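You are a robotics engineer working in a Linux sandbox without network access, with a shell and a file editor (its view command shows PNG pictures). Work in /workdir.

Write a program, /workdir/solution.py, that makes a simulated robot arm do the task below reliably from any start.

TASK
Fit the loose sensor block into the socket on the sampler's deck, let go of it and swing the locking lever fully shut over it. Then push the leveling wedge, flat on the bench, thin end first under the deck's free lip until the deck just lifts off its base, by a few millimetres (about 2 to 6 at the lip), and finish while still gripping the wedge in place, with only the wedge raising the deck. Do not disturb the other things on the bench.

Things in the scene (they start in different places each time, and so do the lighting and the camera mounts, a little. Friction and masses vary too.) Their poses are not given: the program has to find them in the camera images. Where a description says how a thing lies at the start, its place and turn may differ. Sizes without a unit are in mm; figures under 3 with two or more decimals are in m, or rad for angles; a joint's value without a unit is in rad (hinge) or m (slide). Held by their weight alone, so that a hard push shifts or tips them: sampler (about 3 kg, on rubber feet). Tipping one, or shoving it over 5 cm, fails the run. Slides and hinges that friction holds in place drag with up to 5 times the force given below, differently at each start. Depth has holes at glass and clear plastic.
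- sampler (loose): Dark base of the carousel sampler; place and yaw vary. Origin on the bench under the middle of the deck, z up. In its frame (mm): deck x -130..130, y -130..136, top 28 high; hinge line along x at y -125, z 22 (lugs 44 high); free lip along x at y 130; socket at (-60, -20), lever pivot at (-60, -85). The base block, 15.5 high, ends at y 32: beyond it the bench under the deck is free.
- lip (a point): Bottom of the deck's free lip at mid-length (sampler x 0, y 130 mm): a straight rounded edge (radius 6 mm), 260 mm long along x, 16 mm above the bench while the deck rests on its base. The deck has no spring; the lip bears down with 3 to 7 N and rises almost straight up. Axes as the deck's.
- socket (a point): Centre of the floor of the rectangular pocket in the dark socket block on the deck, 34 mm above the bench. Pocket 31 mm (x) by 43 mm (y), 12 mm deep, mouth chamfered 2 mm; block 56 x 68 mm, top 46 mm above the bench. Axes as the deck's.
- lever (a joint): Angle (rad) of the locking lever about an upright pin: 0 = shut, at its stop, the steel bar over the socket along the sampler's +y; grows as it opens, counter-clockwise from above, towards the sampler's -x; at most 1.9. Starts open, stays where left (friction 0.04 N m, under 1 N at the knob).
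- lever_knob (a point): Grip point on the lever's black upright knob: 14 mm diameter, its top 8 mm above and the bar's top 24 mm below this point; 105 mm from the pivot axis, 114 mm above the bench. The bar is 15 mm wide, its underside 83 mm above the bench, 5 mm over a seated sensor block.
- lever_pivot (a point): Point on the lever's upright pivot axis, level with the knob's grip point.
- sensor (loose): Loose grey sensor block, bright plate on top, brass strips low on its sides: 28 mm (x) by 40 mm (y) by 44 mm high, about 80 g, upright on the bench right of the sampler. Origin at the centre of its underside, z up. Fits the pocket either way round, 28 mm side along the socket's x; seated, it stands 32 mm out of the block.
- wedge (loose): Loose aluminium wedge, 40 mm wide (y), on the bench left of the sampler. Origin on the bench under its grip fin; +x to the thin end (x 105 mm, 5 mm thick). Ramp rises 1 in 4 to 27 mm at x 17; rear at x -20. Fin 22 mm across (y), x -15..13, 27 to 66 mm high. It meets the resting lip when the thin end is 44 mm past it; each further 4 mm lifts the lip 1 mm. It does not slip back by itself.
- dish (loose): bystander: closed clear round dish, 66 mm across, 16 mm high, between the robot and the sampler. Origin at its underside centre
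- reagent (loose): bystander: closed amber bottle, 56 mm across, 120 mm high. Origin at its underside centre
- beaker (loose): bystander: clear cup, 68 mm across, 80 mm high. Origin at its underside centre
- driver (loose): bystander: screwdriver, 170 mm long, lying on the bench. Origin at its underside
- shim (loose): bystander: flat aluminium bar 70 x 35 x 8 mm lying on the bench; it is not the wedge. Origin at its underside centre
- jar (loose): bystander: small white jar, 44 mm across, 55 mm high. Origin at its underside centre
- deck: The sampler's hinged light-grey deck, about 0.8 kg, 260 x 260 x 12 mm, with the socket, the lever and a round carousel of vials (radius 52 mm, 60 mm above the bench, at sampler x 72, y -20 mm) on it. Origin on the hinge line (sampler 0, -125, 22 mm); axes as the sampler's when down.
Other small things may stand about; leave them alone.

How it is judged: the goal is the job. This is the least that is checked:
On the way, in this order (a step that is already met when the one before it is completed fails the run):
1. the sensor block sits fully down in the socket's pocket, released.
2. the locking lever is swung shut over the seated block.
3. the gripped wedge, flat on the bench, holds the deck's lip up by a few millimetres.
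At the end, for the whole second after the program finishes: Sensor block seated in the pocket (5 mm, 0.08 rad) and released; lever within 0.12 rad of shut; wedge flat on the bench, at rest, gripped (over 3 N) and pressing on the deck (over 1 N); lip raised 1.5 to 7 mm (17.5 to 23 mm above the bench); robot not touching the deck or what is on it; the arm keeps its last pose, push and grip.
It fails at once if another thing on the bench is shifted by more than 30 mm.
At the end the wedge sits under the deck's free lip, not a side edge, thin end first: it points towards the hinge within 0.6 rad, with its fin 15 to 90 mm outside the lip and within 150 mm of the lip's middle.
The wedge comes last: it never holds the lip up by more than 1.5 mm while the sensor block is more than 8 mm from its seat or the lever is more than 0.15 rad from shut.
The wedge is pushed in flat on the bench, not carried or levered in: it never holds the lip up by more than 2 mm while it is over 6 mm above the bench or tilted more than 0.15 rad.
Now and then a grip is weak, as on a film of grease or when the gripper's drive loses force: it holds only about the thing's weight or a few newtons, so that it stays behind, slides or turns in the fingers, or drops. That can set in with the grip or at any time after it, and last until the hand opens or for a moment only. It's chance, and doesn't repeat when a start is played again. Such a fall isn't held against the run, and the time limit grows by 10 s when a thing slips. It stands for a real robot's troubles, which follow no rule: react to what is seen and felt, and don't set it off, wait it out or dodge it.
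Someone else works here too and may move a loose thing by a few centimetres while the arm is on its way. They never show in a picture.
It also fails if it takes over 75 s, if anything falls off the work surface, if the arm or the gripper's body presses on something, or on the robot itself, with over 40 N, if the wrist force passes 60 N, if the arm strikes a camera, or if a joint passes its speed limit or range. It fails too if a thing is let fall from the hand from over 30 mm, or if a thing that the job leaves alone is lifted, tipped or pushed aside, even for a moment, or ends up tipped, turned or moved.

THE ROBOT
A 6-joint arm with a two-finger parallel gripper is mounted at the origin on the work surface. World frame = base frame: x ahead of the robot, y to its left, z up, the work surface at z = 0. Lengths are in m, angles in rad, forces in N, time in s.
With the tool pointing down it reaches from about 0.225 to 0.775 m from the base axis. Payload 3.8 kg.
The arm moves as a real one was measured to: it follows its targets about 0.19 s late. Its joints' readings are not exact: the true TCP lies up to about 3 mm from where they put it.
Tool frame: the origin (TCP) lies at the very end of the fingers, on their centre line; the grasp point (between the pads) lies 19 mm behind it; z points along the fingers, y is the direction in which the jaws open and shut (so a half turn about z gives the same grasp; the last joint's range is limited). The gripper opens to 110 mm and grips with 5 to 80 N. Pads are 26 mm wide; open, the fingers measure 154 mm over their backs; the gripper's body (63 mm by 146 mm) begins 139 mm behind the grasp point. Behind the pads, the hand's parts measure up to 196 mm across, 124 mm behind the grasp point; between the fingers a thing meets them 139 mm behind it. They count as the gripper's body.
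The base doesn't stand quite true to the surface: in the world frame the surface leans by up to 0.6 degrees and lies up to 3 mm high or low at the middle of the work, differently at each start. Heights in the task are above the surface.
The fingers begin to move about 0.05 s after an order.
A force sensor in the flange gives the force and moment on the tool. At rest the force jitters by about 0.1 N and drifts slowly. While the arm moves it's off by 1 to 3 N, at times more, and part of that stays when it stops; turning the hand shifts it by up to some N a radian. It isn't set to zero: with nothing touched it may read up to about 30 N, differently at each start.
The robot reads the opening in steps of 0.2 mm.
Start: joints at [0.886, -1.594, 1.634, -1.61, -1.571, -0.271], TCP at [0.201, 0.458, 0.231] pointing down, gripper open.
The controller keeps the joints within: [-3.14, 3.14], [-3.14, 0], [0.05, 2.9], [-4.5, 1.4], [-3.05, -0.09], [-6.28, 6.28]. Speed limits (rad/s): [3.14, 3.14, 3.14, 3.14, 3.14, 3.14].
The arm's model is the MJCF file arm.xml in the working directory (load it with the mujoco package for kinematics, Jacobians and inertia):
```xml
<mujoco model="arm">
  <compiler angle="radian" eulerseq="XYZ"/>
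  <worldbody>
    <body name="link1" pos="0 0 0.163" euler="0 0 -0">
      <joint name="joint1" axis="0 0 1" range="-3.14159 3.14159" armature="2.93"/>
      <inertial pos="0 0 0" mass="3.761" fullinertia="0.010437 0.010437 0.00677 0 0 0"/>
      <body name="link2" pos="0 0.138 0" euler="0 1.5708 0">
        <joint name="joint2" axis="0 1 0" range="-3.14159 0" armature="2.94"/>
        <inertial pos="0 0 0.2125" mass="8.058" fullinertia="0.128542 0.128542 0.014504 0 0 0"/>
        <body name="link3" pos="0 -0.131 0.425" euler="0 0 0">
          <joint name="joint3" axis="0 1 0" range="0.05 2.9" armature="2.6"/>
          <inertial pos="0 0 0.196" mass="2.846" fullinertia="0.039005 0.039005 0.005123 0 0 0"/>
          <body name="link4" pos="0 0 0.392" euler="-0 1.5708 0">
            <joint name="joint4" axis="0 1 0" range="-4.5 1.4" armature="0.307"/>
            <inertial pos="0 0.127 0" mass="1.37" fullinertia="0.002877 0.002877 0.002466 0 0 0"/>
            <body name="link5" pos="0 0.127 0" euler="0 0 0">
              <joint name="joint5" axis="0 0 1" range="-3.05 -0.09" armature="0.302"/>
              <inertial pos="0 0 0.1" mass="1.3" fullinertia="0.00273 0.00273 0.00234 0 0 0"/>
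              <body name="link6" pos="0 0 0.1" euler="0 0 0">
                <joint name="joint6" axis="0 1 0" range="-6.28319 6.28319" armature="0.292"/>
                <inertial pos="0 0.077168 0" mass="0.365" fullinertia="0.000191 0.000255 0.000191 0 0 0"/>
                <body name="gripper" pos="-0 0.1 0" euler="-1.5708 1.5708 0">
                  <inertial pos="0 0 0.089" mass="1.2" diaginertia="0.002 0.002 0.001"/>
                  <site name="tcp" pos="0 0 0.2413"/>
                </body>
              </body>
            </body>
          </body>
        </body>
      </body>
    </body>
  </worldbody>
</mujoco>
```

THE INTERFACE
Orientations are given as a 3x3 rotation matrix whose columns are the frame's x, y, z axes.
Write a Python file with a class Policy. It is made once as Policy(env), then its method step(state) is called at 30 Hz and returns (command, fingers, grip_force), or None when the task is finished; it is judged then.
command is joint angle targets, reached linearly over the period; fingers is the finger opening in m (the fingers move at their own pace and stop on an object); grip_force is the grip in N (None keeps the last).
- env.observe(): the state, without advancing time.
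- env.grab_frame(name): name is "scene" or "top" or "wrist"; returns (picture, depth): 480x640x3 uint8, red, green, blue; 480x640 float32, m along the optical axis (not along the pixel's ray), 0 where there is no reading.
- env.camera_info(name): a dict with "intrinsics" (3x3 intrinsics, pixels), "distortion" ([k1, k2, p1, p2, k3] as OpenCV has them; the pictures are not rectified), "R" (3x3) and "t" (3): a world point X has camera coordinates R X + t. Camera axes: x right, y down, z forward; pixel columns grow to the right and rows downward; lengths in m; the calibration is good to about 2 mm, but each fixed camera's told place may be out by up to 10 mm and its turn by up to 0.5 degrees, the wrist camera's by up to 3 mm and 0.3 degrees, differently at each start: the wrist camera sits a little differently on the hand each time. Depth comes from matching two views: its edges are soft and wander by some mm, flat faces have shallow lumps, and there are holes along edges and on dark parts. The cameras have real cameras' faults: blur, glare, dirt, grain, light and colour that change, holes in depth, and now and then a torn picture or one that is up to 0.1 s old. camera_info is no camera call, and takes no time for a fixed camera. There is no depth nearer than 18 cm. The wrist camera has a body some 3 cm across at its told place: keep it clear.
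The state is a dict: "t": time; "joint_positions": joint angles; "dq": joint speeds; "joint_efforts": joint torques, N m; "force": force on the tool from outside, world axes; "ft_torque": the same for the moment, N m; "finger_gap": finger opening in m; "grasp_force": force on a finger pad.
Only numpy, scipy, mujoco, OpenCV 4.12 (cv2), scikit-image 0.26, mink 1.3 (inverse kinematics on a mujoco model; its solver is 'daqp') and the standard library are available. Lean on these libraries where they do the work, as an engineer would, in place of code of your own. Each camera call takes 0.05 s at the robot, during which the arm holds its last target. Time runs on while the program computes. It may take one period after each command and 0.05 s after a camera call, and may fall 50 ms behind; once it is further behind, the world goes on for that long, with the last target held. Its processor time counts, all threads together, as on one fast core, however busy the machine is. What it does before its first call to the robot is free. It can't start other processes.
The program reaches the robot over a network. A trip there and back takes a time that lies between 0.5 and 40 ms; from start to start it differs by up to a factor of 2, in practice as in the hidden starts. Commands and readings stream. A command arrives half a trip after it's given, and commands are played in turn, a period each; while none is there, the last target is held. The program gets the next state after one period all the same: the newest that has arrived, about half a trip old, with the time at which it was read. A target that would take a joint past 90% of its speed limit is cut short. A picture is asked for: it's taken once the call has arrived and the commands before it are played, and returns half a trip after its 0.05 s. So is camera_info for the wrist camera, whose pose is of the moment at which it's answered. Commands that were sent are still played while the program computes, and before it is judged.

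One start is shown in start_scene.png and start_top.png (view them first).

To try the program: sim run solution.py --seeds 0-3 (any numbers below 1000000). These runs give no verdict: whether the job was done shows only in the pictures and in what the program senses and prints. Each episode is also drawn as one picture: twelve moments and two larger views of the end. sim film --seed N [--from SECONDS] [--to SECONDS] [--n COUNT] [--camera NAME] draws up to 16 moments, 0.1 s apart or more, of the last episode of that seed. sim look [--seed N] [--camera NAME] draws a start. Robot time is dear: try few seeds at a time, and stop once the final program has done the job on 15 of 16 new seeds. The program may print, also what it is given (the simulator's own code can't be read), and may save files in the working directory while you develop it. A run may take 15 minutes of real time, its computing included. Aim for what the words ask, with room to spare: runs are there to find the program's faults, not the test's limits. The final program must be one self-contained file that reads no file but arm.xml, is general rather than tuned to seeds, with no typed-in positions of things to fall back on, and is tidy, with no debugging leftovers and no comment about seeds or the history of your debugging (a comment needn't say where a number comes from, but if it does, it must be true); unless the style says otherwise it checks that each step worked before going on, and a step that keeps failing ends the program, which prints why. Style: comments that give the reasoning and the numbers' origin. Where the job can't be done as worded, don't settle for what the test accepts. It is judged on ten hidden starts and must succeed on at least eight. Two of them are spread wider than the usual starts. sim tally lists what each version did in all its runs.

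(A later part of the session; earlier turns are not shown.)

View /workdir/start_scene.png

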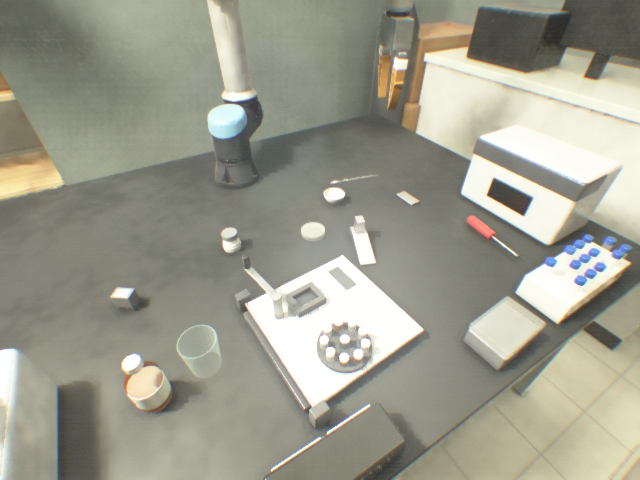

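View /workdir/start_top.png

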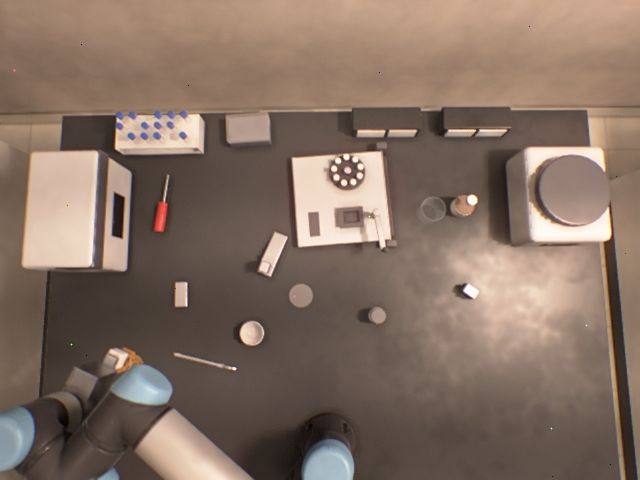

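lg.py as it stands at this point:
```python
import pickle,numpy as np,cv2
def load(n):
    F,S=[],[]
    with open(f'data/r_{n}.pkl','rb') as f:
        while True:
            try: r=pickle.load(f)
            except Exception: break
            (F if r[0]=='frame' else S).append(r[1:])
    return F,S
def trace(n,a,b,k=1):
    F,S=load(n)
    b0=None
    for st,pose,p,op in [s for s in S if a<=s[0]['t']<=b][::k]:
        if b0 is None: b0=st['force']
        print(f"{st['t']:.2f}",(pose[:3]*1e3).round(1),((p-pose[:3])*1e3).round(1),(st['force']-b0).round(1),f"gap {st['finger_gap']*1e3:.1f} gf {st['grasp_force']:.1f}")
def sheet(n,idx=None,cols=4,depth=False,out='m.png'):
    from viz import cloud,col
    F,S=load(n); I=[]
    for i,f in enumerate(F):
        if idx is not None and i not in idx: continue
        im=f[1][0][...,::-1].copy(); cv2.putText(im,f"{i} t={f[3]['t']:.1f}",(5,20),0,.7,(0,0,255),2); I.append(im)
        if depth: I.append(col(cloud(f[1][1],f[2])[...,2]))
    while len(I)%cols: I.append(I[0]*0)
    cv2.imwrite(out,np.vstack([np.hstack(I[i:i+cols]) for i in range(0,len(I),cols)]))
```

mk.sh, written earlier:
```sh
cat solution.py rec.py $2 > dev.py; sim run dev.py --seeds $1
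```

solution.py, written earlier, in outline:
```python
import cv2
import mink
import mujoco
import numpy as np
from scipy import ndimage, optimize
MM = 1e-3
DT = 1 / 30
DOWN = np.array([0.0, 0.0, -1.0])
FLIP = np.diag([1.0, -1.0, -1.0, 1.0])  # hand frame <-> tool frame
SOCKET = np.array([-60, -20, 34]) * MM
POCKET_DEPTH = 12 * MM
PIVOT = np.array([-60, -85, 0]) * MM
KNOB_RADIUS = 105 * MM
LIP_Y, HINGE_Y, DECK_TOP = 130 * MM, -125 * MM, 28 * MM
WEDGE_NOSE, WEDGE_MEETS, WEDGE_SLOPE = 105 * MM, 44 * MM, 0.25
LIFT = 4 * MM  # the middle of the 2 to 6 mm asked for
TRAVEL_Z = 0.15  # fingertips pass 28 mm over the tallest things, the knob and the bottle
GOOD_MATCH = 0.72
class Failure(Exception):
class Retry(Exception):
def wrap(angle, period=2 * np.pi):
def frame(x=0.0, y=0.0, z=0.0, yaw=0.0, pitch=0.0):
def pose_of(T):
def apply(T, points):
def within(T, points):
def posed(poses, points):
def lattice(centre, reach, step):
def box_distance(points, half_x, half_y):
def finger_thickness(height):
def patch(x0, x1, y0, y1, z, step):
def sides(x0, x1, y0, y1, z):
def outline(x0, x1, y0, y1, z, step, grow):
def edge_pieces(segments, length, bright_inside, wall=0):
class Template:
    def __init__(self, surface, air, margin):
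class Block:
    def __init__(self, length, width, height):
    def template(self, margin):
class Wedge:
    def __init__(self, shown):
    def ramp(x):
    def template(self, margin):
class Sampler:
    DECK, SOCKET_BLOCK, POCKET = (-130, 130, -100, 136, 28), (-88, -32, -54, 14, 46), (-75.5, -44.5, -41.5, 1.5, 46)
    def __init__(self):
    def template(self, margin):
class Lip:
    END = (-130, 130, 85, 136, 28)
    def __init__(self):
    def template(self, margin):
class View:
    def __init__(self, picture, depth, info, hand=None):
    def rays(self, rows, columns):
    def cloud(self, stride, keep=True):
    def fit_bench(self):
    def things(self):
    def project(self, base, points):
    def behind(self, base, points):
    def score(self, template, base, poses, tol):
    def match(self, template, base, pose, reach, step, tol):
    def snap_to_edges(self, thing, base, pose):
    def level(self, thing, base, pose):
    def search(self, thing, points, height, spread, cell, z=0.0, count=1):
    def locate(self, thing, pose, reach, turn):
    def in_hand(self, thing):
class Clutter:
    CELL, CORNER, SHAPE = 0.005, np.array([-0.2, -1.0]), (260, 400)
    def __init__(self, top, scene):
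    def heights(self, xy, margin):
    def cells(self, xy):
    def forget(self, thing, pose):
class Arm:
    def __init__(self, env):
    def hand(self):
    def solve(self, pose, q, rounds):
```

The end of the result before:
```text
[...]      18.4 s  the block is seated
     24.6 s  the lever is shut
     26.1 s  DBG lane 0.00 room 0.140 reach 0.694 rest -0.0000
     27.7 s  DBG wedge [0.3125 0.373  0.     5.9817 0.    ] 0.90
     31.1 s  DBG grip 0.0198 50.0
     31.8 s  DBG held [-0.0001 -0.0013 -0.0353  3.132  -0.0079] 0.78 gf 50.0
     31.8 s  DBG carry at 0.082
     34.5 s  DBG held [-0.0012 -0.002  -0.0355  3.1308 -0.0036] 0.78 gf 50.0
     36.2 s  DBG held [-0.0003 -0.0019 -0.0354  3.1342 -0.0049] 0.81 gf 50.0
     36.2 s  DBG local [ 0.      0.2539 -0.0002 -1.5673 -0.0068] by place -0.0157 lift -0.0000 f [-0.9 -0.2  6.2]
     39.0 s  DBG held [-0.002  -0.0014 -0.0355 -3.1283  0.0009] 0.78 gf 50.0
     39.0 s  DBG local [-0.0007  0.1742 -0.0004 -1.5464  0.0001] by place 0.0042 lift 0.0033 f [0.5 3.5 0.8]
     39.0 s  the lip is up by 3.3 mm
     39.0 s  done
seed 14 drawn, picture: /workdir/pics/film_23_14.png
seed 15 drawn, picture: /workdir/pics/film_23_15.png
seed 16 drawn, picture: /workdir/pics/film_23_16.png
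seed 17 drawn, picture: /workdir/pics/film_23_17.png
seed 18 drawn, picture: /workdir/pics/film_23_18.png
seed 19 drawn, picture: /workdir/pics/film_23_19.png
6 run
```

```bash
cd /workdir; cat > x1.py <<'E'

class Policy(Policy):
    def run(s):
        yield from s.first_look(); arm=s.arm
        def m(v):
            p,q=v.locate(s.sampler,s.sampler_pose,.024,.1); s.sampler_pose=p
            return apply(frame(*p),SOCKET)[:2]*1e3,p[3],v.bench[2,:2],apply(v.bench,apply(frame(*p),SOCKET))[2]*1e3
        c=s.on_sampler(-.06,.035,.14,np.pi/2); yield from arm.move(c+[0,0,.02,0,0]); c[2]-=.04; yield from arm.move(c)
        for d in ([0,.015,0],[0,-.015,0],[.015,0,0],[-.015,0,0],[0,0,.015],[0,0,-.015],[0,.015,.015]):
            yield from arm.move(c+np.r_[d,0,0]); yield from arm.move(c); yield from arm.settle()
            for i in range(6): yield
            print('from',d,*(yield from s.look(m)))
        for d in ([0,-.02,0],[0,-.04,0],[0,-.055,0],[0,-.055,-.02],[0,-.055,-.035]):
            yield from arm.move(c+np.r_[d,0,0]); yield from arm.settle()
            for i in range(6): yield
            print('at',d,*(yield from s.look(m)))
E
sh mk.sh 14-15 x1.py | grep -v DBG
```

```text
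seed 14: ran (16.35 s, 0.1 s of it while the program computed)
  peaks (forces smoothed over 0.04 s; joint_speed as a share of its limit): {'wrist_N': 1.95, 'joint_speed': 0.5}
  printed:
    log data/r_165421.pkl
    from [0, 0.015, 0] [531.8126 -73.9443] 0.1591576909569301 [ 0.0071 -0.0016] 32.86547280115759
    from [0, -0.015, 0] [531.9247 -74.1087] 0.1600906034696873 [ 0.007  -0.0015] 32.88667768898951
    from [0.015, 0, 0] [531.8939 -74.2821] 0.1601039479664833 [ 0.007  -0.0014] 32.857603050104395
    from [-0.015, 0, 0] [531.9618 -74.2209] 0.16016913242025868 [ 0.007  -0.0016] 32.878862887361834
    from [0, 0, 0.015] [531.8273 -74.0611] 0.1591412277635815 [ 0.0071 -0.0016] 32.8884629600076
    from [0, 0, -0.015] [531.9211 -74.2417] 0.1602780441070828 [ 0.0071 -0.0017] 32.8950588059253
    from [0, 0.015, 0.015] [531.8185 -74.0791] 0.1591631433312044 [ 0.0071 -0.0015] 32.86470458085327
    at [0, -0.02, 0] [531.5562 -74.2856] 0.15932333745541538 [ 0.0071 -0.0015] 32.920209267615974
    at [0, -0.04, 0] [531.3531 -74.2871] 0.16009907296502832 [ 0.0071 -0.0016] 32.97616849154999
    at [0, -0.055, 0] [531.0736 -74.2557] 0.15963014365174213 [ 0.0071 -0.0015] 32.98420348350197
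    at [0, -0.055, -0.02] [530.8013 -74.3038] 0.15709560478603107 [ 0.0072 -0.0013] 33.10120668786926
    at [0, -0.055, -0.035] [530.7885 -74.2256] 0.15740491747205224 [ 0.0071 -0.0008] 33.2354086754918
seed 15: ran (16.76 s, 0.11 s of it while the program computed)
  peaks (forces smoothed over 0.04 s; joint_speed as a share of its limit): {'wrist_N': 1.6, 'joint_speed': 0.56}
  printed:
    log data/r_522689.pkl
    from [0, 0.015, 0] [578.9208 -50.6858] 6.115234362296137 [0.0047 0.0145] 31.671761018175843
    from [0, -0.015, 0] [578.979  -50.5295] 6.115638693214414 [0.0047 0.0146] 31.671158080486038
    from [0.015, 0, 0] [578.9663 -50.6915] 6.116391390789675 [0.0046 0.0146] 31.654591575418404
    from [-0.015, 0, 0] [578.9506 -50.6028] 6.115718881951306 [0.0047 0.0145] 31.688707512856165
    from [0, 0, 0.015] [578.9739 -50.5685] 6.115720256157723 [0.0048 0.0145] 31.655971839003318
    from [0, 0, -0.015] [578.9387 -50.6243] 6.1156710914003165 [0.0047 0.0146] 31.66445039115022
    from [0, 0.015, 0.015] [578.9644 -50.4999] 6.115642320029153 [0.0047 0.0146] 31.668479672807912
    at [0, -0.02, 0] [578.7457 -50.8712] 6.114775445616072 [0.0047 0.0148] 31.796898014542037
    at [0, -0.04, 0] [578.4765 -51.2023] 6.115114580914268 [0.0048 0.0147] 31.9406960623677
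    at [0, -0.055, 0] [578.3623 -50.9714] 6.116614698725065 [0.0049 0.0147] 32.005108454940796
    at [0, -0.055, -0.02] [578.1002 -50.8802] 6.113360825279981 [0.0048 0.0149] 32.0710773158785
    at [0, -0.055, -0.035] [578.1415 -51.1086] 6.114976397517318 [0.0049 0.015 ] 32.1274704416334
seed 14 drawn, picture: /workdir/pics/film_25_14.png
seed 15 drawn, picture: /workdir/pics/film_25_15.png
2 run
```

```bash
cd /workdir; cat > t10.py <<'E'
from lg import *
from solution import *
U,Sa=Block(40,28,44),Sampler(); R=[]
def draw(im,v,T,segs,c):
    for a,b in segs:
        u,w,_=v.project(T,np.array([a,b])*MM)
        for s in np.linspace(0,1,7): cv2.circle(im,(int((u[0]+s*(u[1]-u[0])-280+.5)*5),int((w[0]+s*(w[1]-w[0])-130+.5)*5)),2,c,-1)
for n,S0,i in (('512751',None,3),('608095',None,3),('608095',None,4),('791989',None,3),('791989',None,4),('522689',None,3)):
    F=load(n)[0]; top=View(*F[0][1],F[0][2]); pts=within(top.bench,top.cloud(1)); pts=pts[np.abs(np.hypot(*pts[:,:2].T)-.52)<.3]; S0=top.search(Sa,pts,.028,.006,.012)[0][0]
    V=[f for f in F if f[0]=='wrist']; mk=lambda f:View(*f[1],f[2],f[4])
    v3=mk(V[3]); S,_=v3.locate(Sa,S0,.024,.1); v=mk(V[i]); h,_=v.in_hand(U)
    im=cv2.resize(v.picture[130:350,280:410,::-1],None,fx=5,fy=5,interpolation=cv2.INTER_CUBIC); im=(255*(im/255.)**.6).astype(np.uint8)
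    draw(im,v,v.hand@frame(*h),sides(-20,20,-14,14,44)+sides(-16,16,-10,10,44)+sides(-20,20,-14,14,0)[3:],(0,0,255))
    draw(im,v,v3.bench@frame(*S),sides(*Sa.POCKET)+sides(*Sa.SOCKET_BLOCK),(0,255,0)); R.append(im)
cv2.imwrite('m0.png',np.hstack(R[:3])); cv2.imwrite('m1.png',np.hstack(R[3:]))
E
python t10.py
```

View /workdir/m0.png

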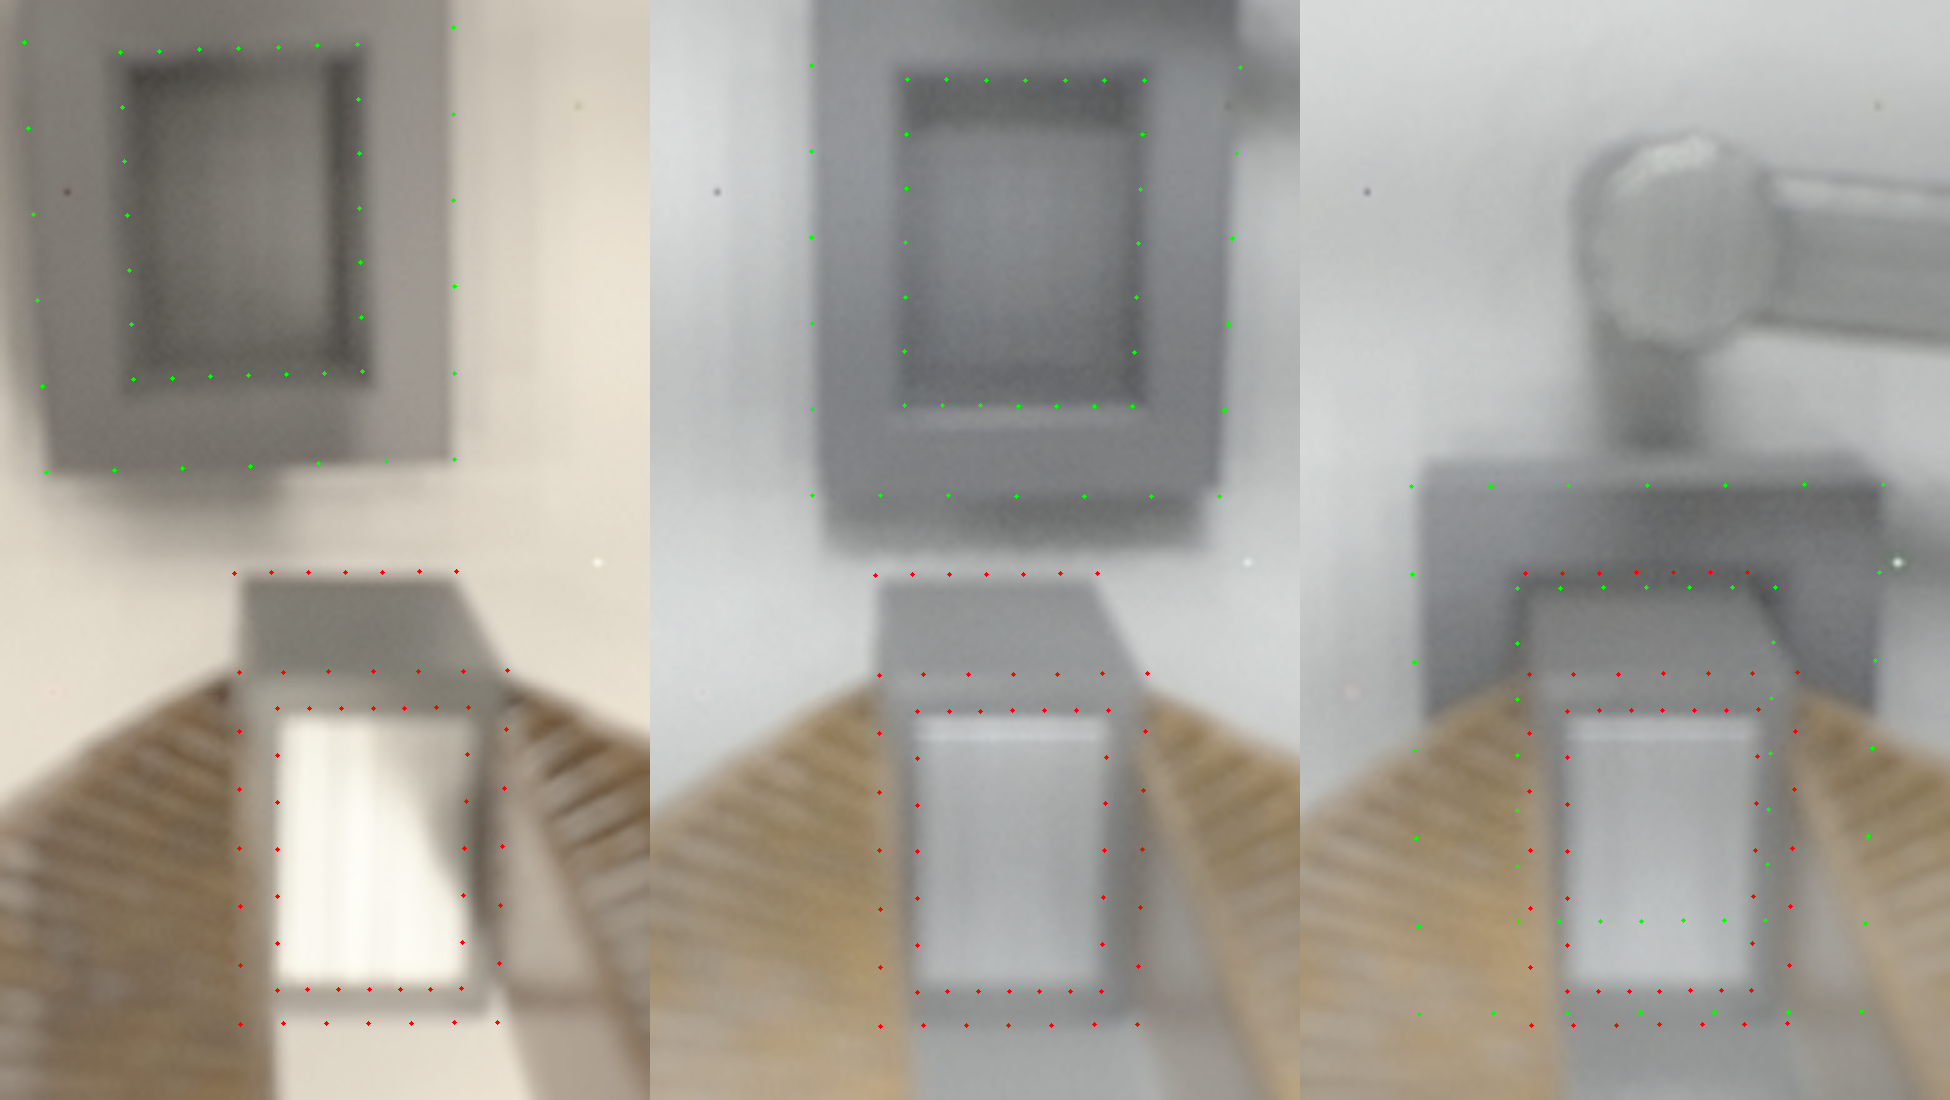

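```bash
cd /workdir; grep -A28 "seed 14: " o.txt | grep "sampler\|close\|block"; cat > x2.py <<'E'

class Policy(Policy):
    def run(s):
        yield from s.first_look(); yield from s.seat_block()
E
sh mk.sh 14-14 x2.py; sed -i "s/^for n,S0,i in .*/for n,S0,i in [('165421',None,i) for i in (3,4,1,2,5,6)]:/" t10.py; python t10.py
```

View /workdir/m0.png

```text
      0.0 s  DBG top [ 0.5852 -0.0421  0.      0.1306  0.    ] lever 1.61 wedge [0.5439 0.416  0.     5.6101 0.    ] block [ 0.5374 -0.2704  0.      2.1681  0.    ]
      2.9 s  DBG block [ 0.5356 -0.2791  0.      2.3033  0.    ] 0.93
      4.7 s  DBG close [ 0.5357 -0.278   0.     -4.0073  0.    ] 0.90
     10.4 s  DBG sampler [ 0.5879 -0.0449  0.      0.1581  0.    ] 0.81
     12.5 s  the block stopped on the socket's rim
     13.9 s  DBG sampler [ 0.5877 -0.0449  0.      0.1583  0.    ] 0.80
     15.9 s  the block stopped on the socket's rim
     17.3 s  DBG sampler [ 0.5878 -0.045   0.      0.1585  0.    ] 0.81
     23.5 s  DBG sampler [ 0.5845 -0.0466  0.      0.1603  0.    ] 0.81
     23.5 s  the block is seated
seed 14: ran (17.97 s, 0.1 s of it while the program computed)
  peaks (forces smoothed over 0.04 s; joint_speed as a share of its limit): {'wrist_N': 13.13, 'joint_speed': 0.68}
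  printed:
    log data/r_165421.pkl
      0.0 s  DBG top [ 0.5852 -0.0421  0.      0.1306  0.    ] lever 1.61 wedge [0.5439 0.416  0.     5.6101 0.    ] block [ 0.5374 -0.2704  0.      2.1681  0.    ]
      2.8 s  DBG block [ 0.5358 -0.2791  0.      2.3022  0.    ] 0.92
      2.8 s  DBG room 0.060 0.054
      4.7 s  DBG close [ 0.5357 -0.2776  0.     -4.0121  0.    ] 0.89
      6.9 s  DBG grip 0.0261 30.0
      7.6 s  DBG held [-0.0004  0.0003 -0.0163  0.0347  0.0001] 0.77 gf 30.0
      7.6 s  DBG carry at 0.125
     10.4 s  DBG sampler [ 0.5879 -0.045   0.      0.1581  0.    ] 0.79
     10.4 s  DBG held [-0.0009  0.0004 -0.0164  0.0332  0.0082] 0.77 gf 30.0
     13.6 s  DBG held [-0.0004  0.0002 -0.0162  0.0276  0.0137] 0.78 gf 30.0
     13.6 s  DBG insert short 0.0012 [-2.6  1.1  6.7]
     16.6 s  DBG sampler [ 0.5844 -0.0461  0.      0.1606  0.    ] 0.81
     16.6 s  DBG lever 1.557 0.90
     16.6 s  DBG seated [0.0017 0.001  0.0005] 0.92
     16.6 s  the block is seated
seed 14 drawn, picture: /workdir/pics/film_26_14.png
1 run
Traceback (most recent call last):
  File "/workdir/t10.py", line 11, in <module>
    v3=mk(V[3]); S,_=v3.locate(Sa,S0,.024,.1); v=mk(V[i]); h,_=v.in_hand(U)
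                                                    ~^^^
IndexError: list index out of range
```

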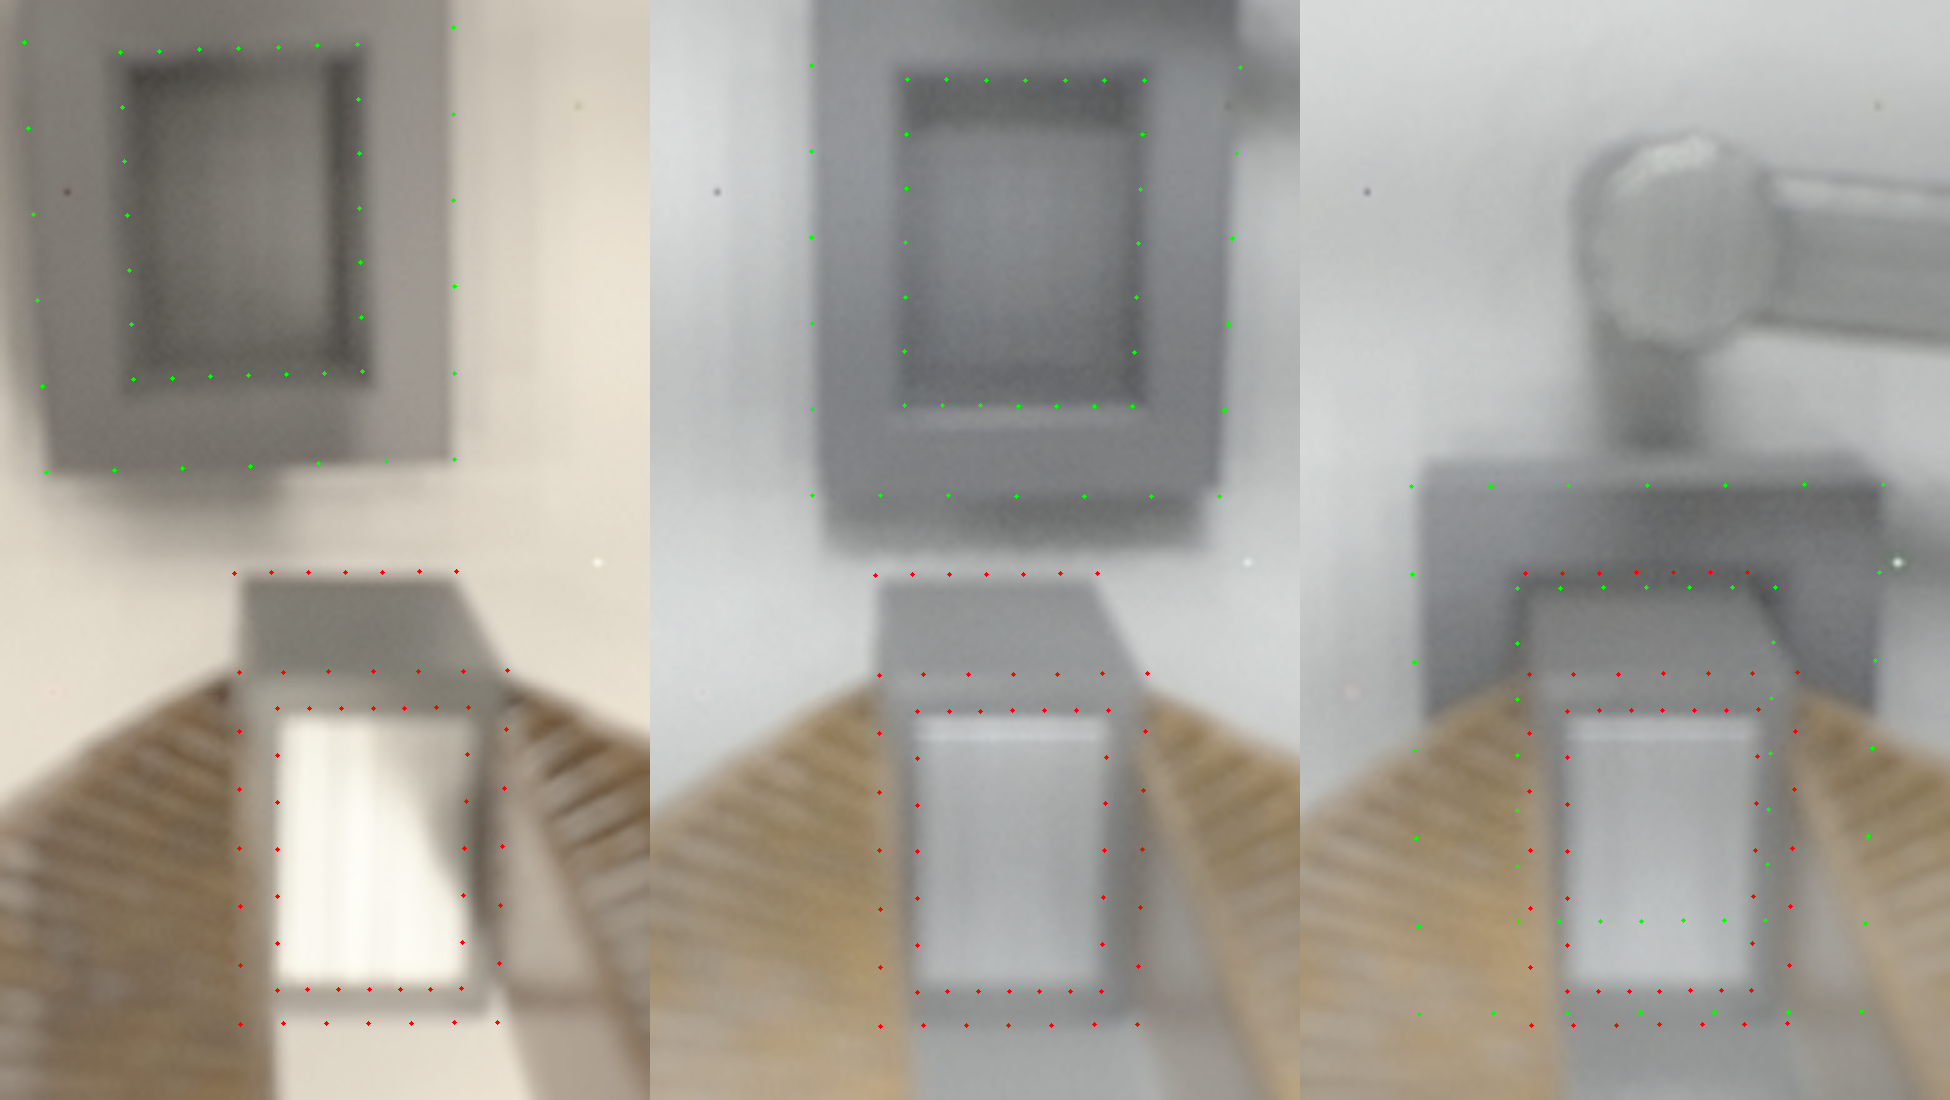

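```bash
cd /workdir; cat > t11.py <<'E'
from lg import *
from solution import *
import copy
np.set_printoptions(suppress=True,precision=2,linewidth=200)
U,Sa=Block(40,28,44),Sampler()
def variant(E): s=copy.copy(Sa); s.edges=np.array(E); return s
deck=edge_pieces(sides(*Sa.DECK)[1:],20,True); pock=edge_pieces(sides(*Sa.POCKET),8,False); blk=edge_pieces(sides(*Sa.SOCKET_BLOCK),8,False,wall=18)
Vs=[Sa,variant(deck),variant(pock),variant(blk)]
F=load('522689')[0]; V=[View(*f[1],f[2],f[4]) for f in F if f[0]=='wrist']
S=np.array([.6414,-.041,0,6.1156,0])
for v in V[6:]:
    S,_=v.locate(Sa,S,.024,.1); print([(apply(frame(*p),SOCKET)[:2]*1e3,round(p[3],3)) for p in [v.snap_to_edges(t,v.bench,S) for t in Vs]])
print()
U2=copy.copy(U); U2.edges=np.array(edge_pieces(sides(-16,16,-10,10,44),4,True))
U3=copy.copy(U); U3.edges=np.array(edge_pieces(sides(-16,16,-10,10,44),4,True)+edge_pieces(sides(-20,20,-14,14,0)[3:],3,False))
for n in ('165421','512751','608095','791989','395254','073021','488153','691892','629353'):
    F=load(n)[0]; top=View(*F[0][1],F[0][2]); pts=within(top.bench,top.cloud(1)); pts=pts[np.abs(np.hypot(*pts[:,:2].T)-.52)<.3]; S0=top.search(Sa,pts,.028,.006,.012)[0][0]
    V=[f for f in F if f[0]=='wrist']; mk=lambda f:View(*f[1],f[2],f[4]); v=mk(V[3]); S,_=v.locate(Sa,S0,.024,.1); c=apply(frame(*S),SOCKET)
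    print(n,*[(apply(frame(*v.snap_to_edges(t,v.bench,S)),SOCKET)-c)[:2]*1e3 for t in Vs[1:]],end=' | ')
    print(*[v.in_hand(u)[0]*[1e3,1e3,1e3,100,100] for u in (U,U2,U3)])
E
python t11.py
```

```text
[(array([578.92, -50.46]), np.float64(6.115)), (array([579.07, -51.18]), np.float64(6.117)), (array([578.56, -50.31]), np.float64(6.121)), (array([578.84, -49.73]), np.float64(6.112))]
[(array([578.76, -50.93]), np.float64(6.115)), (array([578.85, -51.35]), np.float64(6.116)), (array([579.88, -50.83]), np.float64(6.123)), (array([578.71, -49.24]), np.float64(6.114))]
[(array([578.47, -51.26]), np.float64(6.115)), (array([578.55, -51.47]), np.float64(6.116)), (array([579.  , -51.09]), np.float64(6.119)), (array([578.75, -48.35]), np.float64(6.108))]
[(array([578.4 , -50.77]), np.float64(6.116)), (array([578.47, -51.42]), np.float64(6.118)), (array([578.99, -50.49]), np.float64(6.127)), (array([578.43, -49.58]), np.float64(6.12))]
[(array([578.01, -51.24]), np.float64(6.114)), (array([578.15, -51.8 ]), np.float64(6.117)), (array([577.7 , -50.78]), np.float64(6.126)), (array([578.01, -50.2 ]), np.float64(6.118))]
[(array([578.09, -50.89]), np.float64(6.114)), (array([578.12, -51.97]), np.float64(6.117)), (array([579.07, -51.56]), np.float64(6.129)), (array([577.98, -50.33]), np.float64(6.109))]

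165421 [ 0.16 -0.33] [ 0.33 -0.19] [-0.79  3.11] | [ -0.92   0.36 -16.36   3.32   0.82] [ -0.53   0.41 -16.39   3.94   1.5 ] [ -0.03   0.38 -16.4    2.77   2.08]
512751 [-0.56 -1.14] [-0.56  1.2 ] [0.58 0.16] | [  0.12  -0.73 -16.92   0.66  -1.06] [  0.17  -0.64 -16.91   0.33  -0.99] [  0.61  -0.65 -16.91  -0.19  -0.98]
608095 [-2.23 -2.53] [-0.07 -0.57] [-0.01  0.39] | [  0.43  -1.8  -17.13   0.6   -0.98] [  0.41  -1.82 -17.14   0.08  -0.87] [  0.95  -1.82 -17.12   0.11  -0.92]
791989 [-1.17 -1.68] [-0.27  0.41] [0.67 1.68] | [ -0.27  -0.74 -16.97  -0.57   0.1 ] [ -0.29  -0.7  -16.98   0.55   0.11] [ -0.89  -0.69 -16.99   0.24  -0.07]
395254 [-0.12 -0.76] [-0.45 -0.09] [0.24 0.29] | [  0.03   0.16 -16.41   1.69   0.72] [ -0.33   0.29 -16.44   2.44   0.69] [  0.17   0.31 -16.41   1.55   0.63]
073021 [-1.74 -0.46] [-0.6   1.77] [0.53 0.63] | [ -0.23  -1.95 -17.17   1.64  -0.28] [ -0.21  -1.97 -17.15   1.4   -0.51] [  0.59  -1.97 -17.15   1.22  -0.11]
488153 [ 0.05 -0.64] [0.39 0.09] [-0.16  0.54] | [ -0.53  -0.49 -16.18   1.92  -0.4 ] [ -0.42  -0.46 -16.17   1.96  -0.36] [ -0.42  -0.46 -16.17   1.96  -0.36]
691892 [-0.76 -1.34] [-0.05  0.94] [0.43 0.37] | [ -0.22   1.18 -16.8   -2.43   0.58] [ -0.29   0.82 -16.8   -3.94   0.93] [  0.05   0.83 -16.81  -4.03   1.16]
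629353 [-1.71 -1.35] [-1.25  0.27] [0.36 0.22] | [  0.82   0.9  -20.1    1.91  -3.37] [  0.98   0.98 -20.11   3.19  -3.07] [  1.47   0.97 -20.09   2.23  -3.32]
```

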